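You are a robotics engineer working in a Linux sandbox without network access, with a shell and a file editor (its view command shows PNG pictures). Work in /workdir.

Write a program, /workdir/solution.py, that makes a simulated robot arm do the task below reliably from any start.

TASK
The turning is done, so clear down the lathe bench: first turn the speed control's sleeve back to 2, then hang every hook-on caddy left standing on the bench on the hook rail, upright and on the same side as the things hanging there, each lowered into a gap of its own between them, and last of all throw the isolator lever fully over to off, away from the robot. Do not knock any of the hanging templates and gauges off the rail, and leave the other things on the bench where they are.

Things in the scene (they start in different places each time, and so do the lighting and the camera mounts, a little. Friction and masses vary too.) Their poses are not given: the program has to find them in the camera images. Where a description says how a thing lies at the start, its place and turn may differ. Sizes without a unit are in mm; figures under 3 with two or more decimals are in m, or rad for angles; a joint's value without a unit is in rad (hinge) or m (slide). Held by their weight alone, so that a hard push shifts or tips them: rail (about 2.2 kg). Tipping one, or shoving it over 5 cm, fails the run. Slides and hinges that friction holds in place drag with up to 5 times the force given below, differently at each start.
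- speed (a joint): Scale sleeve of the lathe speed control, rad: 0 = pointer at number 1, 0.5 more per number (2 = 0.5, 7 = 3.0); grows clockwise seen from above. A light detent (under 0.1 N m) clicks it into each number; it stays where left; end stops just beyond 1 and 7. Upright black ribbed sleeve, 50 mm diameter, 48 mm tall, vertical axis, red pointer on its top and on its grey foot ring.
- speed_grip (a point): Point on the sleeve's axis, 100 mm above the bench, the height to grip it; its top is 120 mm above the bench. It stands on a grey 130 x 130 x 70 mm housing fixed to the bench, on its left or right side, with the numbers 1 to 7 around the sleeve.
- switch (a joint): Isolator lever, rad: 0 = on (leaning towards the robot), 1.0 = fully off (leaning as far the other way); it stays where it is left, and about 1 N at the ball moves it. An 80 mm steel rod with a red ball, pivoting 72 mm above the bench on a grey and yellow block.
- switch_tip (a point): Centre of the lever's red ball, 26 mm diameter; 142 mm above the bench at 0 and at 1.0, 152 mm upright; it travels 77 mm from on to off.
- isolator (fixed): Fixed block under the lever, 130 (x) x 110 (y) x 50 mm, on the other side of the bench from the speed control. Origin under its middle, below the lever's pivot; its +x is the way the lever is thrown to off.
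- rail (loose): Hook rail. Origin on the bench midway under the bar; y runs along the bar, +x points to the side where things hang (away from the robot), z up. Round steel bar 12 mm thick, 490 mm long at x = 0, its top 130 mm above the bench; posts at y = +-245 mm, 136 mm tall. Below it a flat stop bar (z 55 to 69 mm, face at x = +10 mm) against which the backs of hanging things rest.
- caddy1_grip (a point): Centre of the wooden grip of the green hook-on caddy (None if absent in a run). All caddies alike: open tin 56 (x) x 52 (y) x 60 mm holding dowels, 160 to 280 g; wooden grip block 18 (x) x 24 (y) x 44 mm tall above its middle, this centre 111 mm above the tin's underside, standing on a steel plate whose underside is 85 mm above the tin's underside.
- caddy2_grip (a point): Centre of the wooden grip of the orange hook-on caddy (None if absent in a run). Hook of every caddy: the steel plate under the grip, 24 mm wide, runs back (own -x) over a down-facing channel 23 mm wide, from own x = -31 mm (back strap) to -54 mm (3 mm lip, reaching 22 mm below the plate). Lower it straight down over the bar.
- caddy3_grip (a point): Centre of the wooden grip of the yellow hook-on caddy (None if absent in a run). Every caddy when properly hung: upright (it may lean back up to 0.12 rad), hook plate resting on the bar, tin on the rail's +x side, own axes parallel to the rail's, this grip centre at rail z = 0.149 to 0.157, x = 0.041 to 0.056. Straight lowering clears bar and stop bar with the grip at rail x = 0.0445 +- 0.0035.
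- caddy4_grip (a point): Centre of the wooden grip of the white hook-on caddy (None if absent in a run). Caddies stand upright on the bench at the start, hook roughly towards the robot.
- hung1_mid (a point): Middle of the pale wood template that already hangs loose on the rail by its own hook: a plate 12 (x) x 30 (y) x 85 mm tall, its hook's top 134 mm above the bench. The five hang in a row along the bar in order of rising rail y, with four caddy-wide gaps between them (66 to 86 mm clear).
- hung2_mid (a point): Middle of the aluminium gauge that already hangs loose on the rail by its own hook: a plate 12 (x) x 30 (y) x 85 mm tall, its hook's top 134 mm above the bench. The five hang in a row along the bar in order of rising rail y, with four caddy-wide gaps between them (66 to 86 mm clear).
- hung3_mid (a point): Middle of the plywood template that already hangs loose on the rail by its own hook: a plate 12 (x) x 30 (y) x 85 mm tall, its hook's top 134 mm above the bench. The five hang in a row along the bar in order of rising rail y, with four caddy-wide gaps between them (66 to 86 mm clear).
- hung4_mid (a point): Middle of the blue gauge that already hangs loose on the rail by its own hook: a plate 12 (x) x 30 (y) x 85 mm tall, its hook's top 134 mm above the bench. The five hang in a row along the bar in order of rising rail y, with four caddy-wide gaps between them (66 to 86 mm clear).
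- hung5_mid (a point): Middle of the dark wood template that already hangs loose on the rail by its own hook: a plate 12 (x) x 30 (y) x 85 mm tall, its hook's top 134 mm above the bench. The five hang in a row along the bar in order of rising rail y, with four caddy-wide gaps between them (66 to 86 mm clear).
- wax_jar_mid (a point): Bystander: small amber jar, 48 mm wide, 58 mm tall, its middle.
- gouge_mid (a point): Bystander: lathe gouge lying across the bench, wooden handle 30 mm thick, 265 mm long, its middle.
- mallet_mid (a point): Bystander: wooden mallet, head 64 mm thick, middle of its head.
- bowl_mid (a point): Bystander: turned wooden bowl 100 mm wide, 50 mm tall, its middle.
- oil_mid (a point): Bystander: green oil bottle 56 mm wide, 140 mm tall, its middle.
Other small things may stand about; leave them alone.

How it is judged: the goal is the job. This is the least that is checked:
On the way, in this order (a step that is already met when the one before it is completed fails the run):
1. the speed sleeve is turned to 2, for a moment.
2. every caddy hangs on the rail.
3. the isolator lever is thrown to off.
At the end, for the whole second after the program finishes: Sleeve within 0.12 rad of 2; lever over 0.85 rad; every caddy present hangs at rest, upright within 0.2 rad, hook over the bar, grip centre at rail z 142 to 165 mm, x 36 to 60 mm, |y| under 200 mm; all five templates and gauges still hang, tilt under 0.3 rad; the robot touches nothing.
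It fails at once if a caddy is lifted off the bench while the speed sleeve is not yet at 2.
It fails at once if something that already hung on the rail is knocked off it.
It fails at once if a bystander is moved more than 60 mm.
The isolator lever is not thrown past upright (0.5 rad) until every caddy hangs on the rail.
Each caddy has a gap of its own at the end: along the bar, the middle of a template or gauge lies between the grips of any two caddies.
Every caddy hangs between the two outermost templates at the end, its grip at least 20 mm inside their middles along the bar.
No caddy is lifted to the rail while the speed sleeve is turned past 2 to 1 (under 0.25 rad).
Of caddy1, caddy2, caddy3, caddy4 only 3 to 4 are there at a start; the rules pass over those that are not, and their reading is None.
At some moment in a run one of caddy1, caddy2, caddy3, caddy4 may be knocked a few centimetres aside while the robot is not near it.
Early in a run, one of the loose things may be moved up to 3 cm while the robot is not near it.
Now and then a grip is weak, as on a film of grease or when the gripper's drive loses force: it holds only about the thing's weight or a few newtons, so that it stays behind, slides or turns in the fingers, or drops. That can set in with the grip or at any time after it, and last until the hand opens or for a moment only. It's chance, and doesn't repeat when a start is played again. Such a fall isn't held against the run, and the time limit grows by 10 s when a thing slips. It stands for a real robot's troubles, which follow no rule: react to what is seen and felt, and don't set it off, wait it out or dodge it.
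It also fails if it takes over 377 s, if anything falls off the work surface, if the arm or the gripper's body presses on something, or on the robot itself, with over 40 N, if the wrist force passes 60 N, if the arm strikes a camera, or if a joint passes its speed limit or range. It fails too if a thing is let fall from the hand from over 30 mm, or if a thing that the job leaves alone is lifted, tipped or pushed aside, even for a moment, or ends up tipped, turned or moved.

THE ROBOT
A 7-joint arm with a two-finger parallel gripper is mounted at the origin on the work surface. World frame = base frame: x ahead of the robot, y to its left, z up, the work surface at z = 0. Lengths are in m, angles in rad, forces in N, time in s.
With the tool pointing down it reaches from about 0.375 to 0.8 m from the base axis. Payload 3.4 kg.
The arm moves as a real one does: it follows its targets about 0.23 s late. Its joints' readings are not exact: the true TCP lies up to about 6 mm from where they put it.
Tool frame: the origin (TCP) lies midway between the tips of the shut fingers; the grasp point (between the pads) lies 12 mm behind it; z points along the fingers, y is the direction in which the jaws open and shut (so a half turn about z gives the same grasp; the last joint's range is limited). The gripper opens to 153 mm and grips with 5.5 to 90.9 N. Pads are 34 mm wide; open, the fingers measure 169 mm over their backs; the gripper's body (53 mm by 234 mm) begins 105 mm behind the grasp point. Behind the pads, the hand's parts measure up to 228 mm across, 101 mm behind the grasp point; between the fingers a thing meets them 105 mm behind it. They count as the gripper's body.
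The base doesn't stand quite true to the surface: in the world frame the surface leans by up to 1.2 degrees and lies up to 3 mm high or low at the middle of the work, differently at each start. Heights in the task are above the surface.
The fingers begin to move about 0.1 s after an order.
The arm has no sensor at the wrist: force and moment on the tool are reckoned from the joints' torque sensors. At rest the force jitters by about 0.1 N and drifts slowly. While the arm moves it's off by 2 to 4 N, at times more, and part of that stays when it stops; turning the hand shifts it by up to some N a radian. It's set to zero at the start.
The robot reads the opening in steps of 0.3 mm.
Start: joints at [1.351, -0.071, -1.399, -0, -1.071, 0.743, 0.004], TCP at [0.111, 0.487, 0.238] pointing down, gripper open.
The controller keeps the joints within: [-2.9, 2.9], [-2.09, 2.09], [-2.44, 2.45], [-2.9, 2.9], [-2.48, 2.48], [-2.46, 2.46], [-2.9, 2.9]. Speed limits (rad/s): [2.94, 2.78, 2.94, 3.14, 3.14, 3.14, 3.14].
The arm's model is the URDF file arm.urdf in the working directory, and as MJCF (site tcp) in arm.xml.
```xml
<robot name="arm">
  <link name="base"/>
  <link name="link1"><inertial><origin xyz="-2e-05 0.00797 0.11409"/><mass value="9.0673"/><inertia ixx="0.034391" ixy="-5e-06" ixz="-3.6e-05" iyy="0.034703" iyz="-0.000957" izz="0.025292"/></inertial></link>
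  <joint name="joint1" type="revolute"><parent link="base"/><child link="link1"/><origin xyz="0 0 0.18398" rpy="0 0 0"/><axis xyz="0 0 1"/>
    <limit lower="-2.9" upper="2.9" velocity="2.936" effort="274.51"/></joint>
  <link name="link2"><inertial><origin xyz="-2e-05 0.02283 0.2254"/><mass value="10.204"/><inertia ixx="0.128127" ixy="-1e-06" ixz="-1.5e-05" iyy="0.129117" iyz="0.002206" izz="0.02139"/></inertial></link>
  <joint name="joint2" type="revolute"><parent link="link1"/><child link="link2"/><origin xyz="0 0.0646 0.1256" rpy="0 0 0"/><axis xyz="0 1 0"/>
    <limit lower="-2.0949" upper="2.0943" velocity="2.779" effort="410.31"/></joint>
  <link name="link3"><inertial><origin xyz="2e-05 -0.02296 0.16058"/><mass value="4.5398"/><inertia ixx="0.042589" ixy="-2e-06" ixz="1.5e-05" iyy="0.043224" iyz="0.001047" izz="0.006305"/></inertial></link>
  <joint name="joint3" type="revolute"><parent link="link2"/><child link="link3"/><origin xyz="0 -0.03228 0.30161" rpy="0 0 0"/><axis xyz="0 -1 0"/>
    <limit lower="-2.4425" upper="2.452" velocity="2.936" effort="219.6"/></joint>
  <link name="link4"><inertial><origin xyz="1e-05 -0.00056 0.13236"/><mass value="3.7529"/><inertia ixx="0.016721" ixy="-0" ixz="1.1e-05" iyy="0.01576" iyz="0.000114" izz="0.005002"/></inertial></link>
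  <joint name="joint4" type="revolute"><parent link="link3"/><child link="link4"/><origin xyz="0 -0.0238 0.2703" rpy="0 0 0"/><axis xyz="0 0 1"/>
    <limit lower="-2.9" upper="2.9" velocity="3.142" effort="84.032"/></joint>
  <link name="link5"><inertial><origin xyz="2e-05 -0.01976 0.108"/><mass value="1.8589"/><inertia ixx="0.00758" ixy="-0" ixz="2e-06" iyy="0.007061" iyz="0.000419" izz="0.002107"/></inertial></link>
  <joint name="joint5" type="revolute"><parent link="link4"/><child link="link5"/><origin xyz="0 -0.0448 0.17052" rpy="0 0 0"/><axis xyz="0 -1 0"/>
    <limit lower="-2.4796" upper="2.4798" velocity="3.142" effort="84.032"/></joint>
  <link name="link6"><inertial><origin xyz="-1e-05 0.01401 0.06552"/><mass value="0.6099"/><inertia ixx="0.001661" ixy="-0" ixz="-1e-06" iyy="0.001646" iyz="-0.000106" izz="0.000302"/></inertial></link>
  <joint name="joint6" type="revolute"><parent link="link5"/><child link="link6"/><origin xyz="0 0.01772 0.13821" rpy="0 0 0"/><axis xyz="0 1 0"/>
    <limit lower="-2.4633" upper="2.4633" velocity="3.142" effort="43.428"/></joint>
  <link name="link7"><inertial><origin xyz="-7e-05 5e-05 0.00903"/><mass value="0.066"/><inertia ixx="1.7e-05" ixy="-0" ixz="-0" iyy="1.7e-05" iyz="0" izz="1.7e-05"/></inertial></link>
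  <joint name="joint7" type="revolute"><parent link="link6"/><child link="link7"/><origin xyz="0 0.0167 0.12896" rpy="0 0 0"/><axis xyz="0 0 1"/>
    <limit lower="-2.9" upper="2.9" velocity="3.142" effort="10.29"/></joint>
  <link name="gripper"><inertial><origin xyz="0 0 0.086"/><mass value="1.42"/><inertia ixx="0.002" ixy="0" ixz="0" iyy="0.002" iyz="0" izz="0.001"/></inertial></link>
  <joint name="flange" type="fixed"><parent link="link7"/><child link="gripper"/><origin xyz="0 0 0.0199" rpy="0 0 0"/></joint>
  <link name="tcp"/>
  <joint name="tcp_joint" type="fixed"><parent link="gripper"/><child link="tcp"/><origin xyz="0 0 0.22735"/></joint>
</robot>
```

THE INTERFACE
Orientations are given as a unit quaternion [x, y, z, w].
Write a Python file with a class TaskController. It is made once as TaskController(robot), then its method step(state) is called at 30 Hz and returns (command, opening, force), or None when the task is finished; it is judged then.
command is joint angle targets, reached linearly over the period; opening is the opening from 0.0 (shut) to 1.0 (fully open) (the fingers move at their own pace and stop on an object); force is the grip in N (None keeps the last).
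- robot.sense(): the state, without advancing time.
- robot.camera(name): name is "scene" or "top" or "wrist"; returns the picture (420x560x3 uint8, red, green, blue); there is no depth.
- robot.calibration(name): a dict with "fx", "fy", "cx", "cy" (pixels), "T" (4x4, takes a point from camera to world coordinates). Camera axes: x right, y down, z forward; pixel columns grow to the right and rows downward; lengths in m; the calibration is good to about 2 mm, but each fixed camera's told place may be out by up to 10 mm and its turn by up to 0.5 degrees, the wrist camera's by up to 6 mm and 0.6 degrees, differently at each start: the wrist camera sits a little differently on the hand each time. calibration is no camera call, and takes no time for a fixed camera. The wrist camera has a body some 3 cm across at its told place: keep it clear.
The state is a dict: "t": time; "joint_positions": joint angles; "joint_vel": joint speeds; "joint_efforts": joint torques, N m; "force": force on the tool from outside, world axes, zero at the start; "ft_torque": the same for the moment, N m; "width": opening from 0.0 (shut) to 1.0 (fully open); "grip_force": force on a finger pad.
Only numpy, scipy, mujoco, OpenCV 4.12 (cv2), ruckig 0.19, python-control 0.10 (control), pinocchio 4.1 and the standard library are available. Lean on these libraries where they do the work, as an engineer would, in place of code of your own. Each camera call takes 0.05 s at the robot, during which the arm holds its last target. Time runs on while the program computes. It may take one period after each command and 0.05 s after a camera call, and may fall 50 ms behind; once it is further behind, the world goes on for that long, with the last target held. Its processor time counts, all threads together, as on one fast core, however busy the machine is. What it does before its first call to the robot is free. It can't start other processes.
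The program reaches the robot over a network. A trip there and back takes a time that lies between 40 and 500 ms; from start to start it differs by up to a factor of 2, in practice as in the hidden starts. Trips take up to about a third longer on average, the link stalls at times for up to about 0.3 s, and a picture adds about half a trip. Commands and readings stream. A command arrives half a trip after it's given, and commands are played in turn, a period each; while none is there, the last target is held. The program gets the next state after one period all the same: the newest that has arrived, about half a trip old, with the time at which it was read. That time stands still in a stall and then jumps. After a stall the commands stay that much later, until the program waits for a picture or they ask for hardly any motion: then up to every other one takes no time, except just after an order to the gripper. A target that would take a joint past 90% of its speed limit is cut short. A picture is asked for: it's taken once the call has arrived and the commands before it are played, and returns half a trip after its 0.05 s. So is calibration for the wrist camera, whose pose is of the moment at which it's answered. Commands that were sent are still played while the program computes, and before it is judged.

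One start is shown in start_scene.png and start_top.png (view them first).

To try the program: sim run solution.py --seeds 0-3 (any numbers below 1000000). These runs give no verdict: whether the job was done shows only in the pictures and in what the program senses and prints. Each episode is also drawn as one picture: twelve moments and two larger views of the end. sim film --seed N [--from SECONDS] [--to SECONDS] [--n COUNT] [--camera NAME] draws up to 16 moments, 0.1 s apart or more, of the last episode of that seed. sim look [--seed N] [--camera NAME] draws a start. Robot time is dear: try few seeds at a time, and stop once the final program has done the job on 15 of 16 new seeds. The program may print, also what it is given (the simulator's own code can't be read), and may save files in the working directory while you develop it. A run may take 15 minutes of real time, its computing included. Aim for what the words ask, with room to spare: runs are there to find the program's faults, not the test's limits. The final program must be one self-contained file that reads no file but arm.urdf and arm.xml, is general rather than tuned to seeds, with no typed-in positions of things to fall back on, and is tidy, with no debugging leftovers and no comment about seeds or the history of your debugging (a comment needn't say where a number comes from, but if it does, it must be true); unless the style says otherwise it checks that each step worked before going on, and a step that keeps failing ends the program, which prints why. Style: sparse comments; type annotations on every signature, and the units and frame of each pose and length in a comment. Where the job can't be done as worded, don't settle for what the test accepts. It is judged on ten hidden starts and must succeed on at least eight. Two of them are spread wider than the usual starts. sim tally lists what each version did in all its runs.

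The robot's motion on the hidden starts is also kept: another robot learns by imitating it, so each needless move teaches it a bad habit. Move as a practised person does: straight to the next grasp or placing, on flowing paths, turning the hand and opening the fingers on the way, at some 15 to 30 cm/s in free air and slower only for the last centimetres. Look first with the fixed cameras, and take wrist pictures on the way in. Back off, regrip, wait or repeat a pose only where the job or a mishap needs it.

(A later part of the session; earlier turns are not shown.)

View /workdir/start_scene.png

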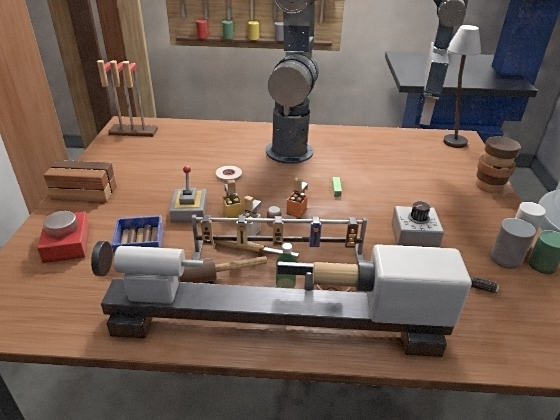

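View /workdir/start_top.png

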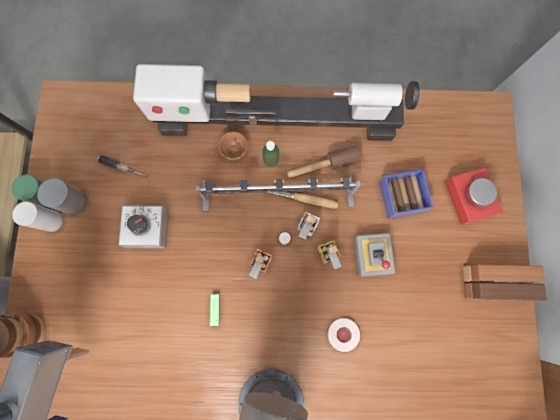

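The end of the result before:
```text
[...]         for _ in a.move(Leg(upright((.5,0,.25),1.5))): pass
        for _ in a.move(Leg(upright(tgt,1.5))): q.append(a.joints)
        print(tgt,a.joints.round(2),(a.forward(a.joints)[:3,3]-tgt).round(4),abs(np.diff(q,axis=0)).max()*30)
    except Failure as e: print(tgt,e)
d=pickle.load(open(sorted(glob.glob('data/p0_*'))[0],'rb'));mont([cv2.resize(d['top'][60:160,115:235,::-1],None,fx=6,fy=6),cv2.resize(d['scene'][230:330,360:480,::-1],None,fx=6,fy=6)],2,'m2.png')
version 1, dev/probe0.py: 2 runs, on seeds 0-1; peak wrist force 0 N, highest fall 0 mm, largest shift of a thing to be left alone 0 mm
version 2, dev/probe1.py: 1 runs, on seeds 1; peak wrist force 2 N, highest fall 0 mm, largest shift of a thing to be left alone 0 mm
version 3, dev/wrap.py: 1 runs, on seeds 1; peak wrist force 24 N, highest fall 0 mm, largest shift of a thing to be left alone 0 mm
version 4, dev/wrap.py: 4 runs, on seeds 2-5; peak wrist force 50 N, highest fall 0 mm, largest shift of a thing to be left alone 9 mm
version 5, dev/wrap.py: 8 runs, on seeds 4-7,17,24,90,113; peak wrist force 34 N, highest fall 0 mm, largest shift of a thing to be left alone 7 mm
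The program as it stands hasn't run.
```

```bash
cd /workdir && sed -n 790,826p solution.py; grep -rl "largest shift\|seed 24" /tmp/bash_jobs.*/*/stdout | head -20; sim --help; sim tally --help; ls; ls dev
```

```text
    def take_stock(self) -> None:
        """Sort the caddies that the top camera shows into hung and standing."""
        view = self.top_view()
        view.hide_rods(self.arm.skeleton(), 0.075)
        view.hide(hand_shape(self.arm.opening), tool_pose(self.arm.place))
        rail = view.find(rail_shape(self.hooks), RAIL_CUES, pose_of((*self.rail[:2, 3], 0), yaw_of(self.rail)),
                         (0.04, 0.04), np.arange(-0.09, 0.1, 0.03), 0.004, ON_BENCH)[0][0]
        for gap in range(4):
            seat = rail @ pose_of((0.048, self.hooks[gap:gap + 2].mean(), 0.043))
            if view.shows(apply(seat, CADDY.points)).mean() > 0.9:
                caddy, score = view.find(CADDY, CADDY_CUES, seat, (0.009, 0.021), np.zeros(1), 0.003, ON_BENCH)[0]
                enough = SURE if self.filled.pop(gap, None) is None else GLIMPSE
                if score > enough and abs((np.linalg.inv(seat) @ caddy)[0, 3]) < 0.01:
                    self.filled[gap] = np.linalg.inv(rail) @ caddy
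        for pose in self.filled.values():
            view.hide(CADDY, rail @ pose)
        view.hide(ISOLATOR_TOP, self.isolator)
        view.hide(HOUSING_TOP, self.housing)
        view.hide(rail_shape(self.hooks), rail)
        self.standing = find_caddies(view, np.arange(-3.1, 3.1, 0.2))[:4 - len(self.filled)]

    # ---- moving about

    def fly_to(self, goal: Array, opening: float) -> Steps:
        """Take the empty hand up clear of the things on the bench and over to goal (a place), opening (m) set."""
        clear = self.bench.under(tool_pose(self.arm.place))[2, 3] + HOVER
        rise = [Leg(raised(self.arm.place, max(clear, goal[2])))] if self.arm.place[2] < clear - 0.01 else []
        yield from self.arm.move(*rise, Leg(goal, blend=0.03, opening=opening))

    def reach_down(self, goal: Array, above: float) -> Steps:
        """Line up over goal (a place) while sinking to above (m) over it, then go in; False on a bump."""
        bumped = self.arm.pushed(12.0)
        return (yield from self.arm.move(Leg(raised(goal, goal[2] + above), 0.2), Leg(goal, 0.15, 0.03), unless=bumped))

    # ---- step 1: the speed sleeve

    def set_speed(self, speed: float) -> Steps:
usage: sim [-h] {run,look,film,tally} ...

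positional arguments:
  {run,look,film,tally}

options:
  -h, --help            show this help message and exit
usage: sim tally [-h] [program]

positional arguments:
  program

options:
  -h, --help  show this help message and exit
arm.urdf
arm.xml
dev
pics
solution.py
start_scene.png
start_top.png
a1.py
a10.py
a11.py
a12.py
a13.py
a14.py
a2.py
a3.py
a4.py
a5.py
a6.py
a7.py
a8.py
a9.py
data
dbg.py
ed.py
looks
m1.png
m2.png
m3.png
mont.py
out_113.txt
out_17.txt
out_24.txt
out_90.txt
part1.py
part2.py
probe0.py
probe1.py
px.py
show.py
t0.png
t1.png
trace_plot.py
vis.py
w0.png
w1.png
wrap.py
```

```bash
cd /workdir && cat dev/out_24.txt dev/out_90.txt dev/out_113.txt | cut -c1-260; ls pics
```

```text
seed 24: ran (52.51 s, 1.37 s of it while the program computed)
  peaks (forces smoothed over 0.04 s; joint_speed as a share of its limit): {'wrist_N': 33.9, 'joint_speed': 0.48}
  printed:
    dial 1.845
    dial 1.996
    dial 0.486
    11.8 speed 1.84 [ 429.2   -470.8     -3.8     -0.477   -0.004   -0.003] [ 0.001 -0.02 ]
    14.7 found [ 521.7   -251.5     -0.581] -> [ 527.5   -248.7     -2.1     -0.548   -0.002    0.007]
    19.9  inhand [-0.4    0.8   -2.     0.003 -0.001  0.008] rail [522.9   102.7     0.2     0.039   0.002   0.   ] [-212.  -107.    -1.   104.7  209. ] {'oil bottle': array([ 0.103, -0.127])}
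    22.7 hang 1 True room 27.3
    25.6 found [ 404.6   -151.1      0.478] -> [ 410.3   -148.5     -3.8      0.478   -0.015    0.002]
    31.0  inhand [-0.1    2.4    0.4   -0.007 -0.001  0.013] rail [522.6   102.7    -0.2     0.04    0.004   0.   ] [-212.  -107.    -1.   103.3  210. ] {'oil bottle': array([ 0.103, -0.127])}
    33.8 hang 2 True room 127.0
    36.6 found [389.6   312.7     0.027] -> [402.1   316.3     4.3     0.007  -0.01    0.007]
    41.2  inhand [-0.2    1.    -0.2   -0.006 -0.001  0.016] rail [522.6   100.7     2.      0.04    0.005   0.   ] [-212.  -107.    -1.   103.3  209.7] {'oil bottle': array([ 0.103, -0.127])}
    43.9 hang 3 True room 231.2
    45.1 stock {1: array([ 48.8  , -53.2  ,  -0.005]), 2: array([47.6  , 42.3  , -0.001]), 3: array([ 44.2  , 166.4  ,   0.089])} []
    lever 1.000000000000001
    Done: speed at 2, caddies hung, isolator off.
    /workdir/dev/data/run_1351333013.pkl
seed 24 drawn, picture: /workdir/pics/film_15_24.png
1 run
seed 90: ran (42.25 s, 1.48 s of it while the program computed)
  peaks (forces smoothed over 0.04 s; joint_speed as a share of its limit): {'wrist_N': 15.05, 'joint_speed': 0.5}
  printed:
    dial 2.491
    dial 2.46
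    dial 0.505
    8.8 speed 2.49 [365.8   411.4   -11.4     0.26    0.002  -0.006] [0.001 0.004]
    11.7 found [457.2   201.9     0.466] -> [456.3   196.3    -2.8     0.449  -0.01   -0.014]
    16.4  inhand [-0.3   -0.3    0.4   -0.002 -0.002 -0.01 ] rail [655.2    29.1     0.5    -0.002  -0.007  -0.   ] [-207.  -106.     0.   102.   209.9] {'oil bottle': array([ 0.078, -0.048])}
    18.7 hang 3 True room 150.1
    20.9 found [581.4  168.8   -0.49] -> [578.    162.6    -0.3    -0.537  -0.018  -0.005]
    25.3  inhand [-0.1   -0.1    0.3   -0.004 -0.001 -0.001] rail [655.7    28.     -0.      0.001  -0.004  -0.   ] [-207.  -106.     0.   101.5  210.2] {'oil bottle': array([ 0.078, -0.048])}
    27.8 hang 2 True room 44.9
    30.7 found [ 524.9  -178.4    -0.25] -> [ 519.    -184.8      1.6     -0.282   -0.009   -0.005]
    35.2  inhand [-0.2    0.3   -0.1   -0.001 -0.001 -0.007] rail [657.5    28.      2.5     0.001  -0.003  -0.   ] [-207.  -105.3    0.2  101.5  210.2] {'oil bottle': array([ 0.078, -0.048])}
    37.6 hang 0 True room 54.2
    40.0 stock {0: array([  50.2  , -156.5  ,    0.009]), 2: array([50.   , 50.2  , -0.004]), 3: array([ 42.3  , 158.   ,   0.033])} [array([424.8  ,  14.2  ,   0.   ,  -0.572,   0.   ,   0.   ])]
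    Stopped: no free gap is left that takes a caddy without pushing the oil bottle; the isolator stays on.
    /workdir/dev/data/run_1339759579.pkl
seed 90 drawn, picture: /workdir/pics/film_13_90.png
1 run
seed 113: ran (52.11 s, 1.34 s of it while the program computed)
  peaks (forces smoothed over 0.04 s; joint_speed as a share of its limit): {'wrist_N': 17.76, 'joint_speed': 0.49}
  printed:
    dial 1.995
    dial 2.013
    dial 0.475
    12.1 speed 2.0 [ 401.    -444.9     -5.8     -0.36     0.005    0.005] [-0.016 -0.01 ]
    15.5 found [ 547.5   -122.      -0.021] -> [ 555.1   -119.3      1.8      0.023   -0.      -0.001]
    19.8  inhand [-0.6    0.3   -0.7    0.002 -0.002  0.001] rail [457.    -91.7     0.9     0.021   0.012  -0.001] [-209.  -108.    -2.5  100.2  216. ] {}
    22.4 hang 1 True room 1000.0
    24.9 found [ 381.4  -246.     -0.36] -> [ 401.5   -226.1      0.3     -0.344   -0.015   -0.002]
    29.9  inhand [-0.7    1.9    0.1   -0.001 -0.002  0.002] rail [457.1   -91.7     2.6     0.02    0.011  -0.   ] [-209.  -108.    -2.5  100.4  216.3] {}
    32.7 hang 2 True room 1000.0
    35.8 found [398.6   260.9     0.702] -> [407.4   259.      3.4     0.662  -0.013   0.   ]
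    40.5  inhand [-0.6    0.6    0.3   -0.    -0.001  0.005] rail [456.3   -92.7     2.9     0.015   0.009  -0.   ] [-209.  -108.    -2.5  100.4  215.7] {}
    43.1 hang 3 True room 1000.0
    44.7 stock {1: array([ 46.6  , -55.3  ,   0.021]), 2: array([47.9  , 49.3  ,  0.032]), 3: array([ 47.6  , 156.5  ,   0.018])} []
    lever 1.0100000000000011
    Done: speed at 2, caddies hung, isolator off.
    /workdir/dev/data/run_1349568252.pkl
seed 113 drawn, picture: /workdir/pics/film_14_113.png
1 run
film_12_4.png
film_12_5.png
film_12_6.png
film_12_7.png
film_13_90.png
film_14_113.png
film_15_24.png
film_16_17.png
film_3_1.png
film_4_1.png
film_8_2.png
film_8_3.png
film_8_4.png
film_8_5.png
look_1.png
look_2.png
look_3.png
part_0_4.png
```

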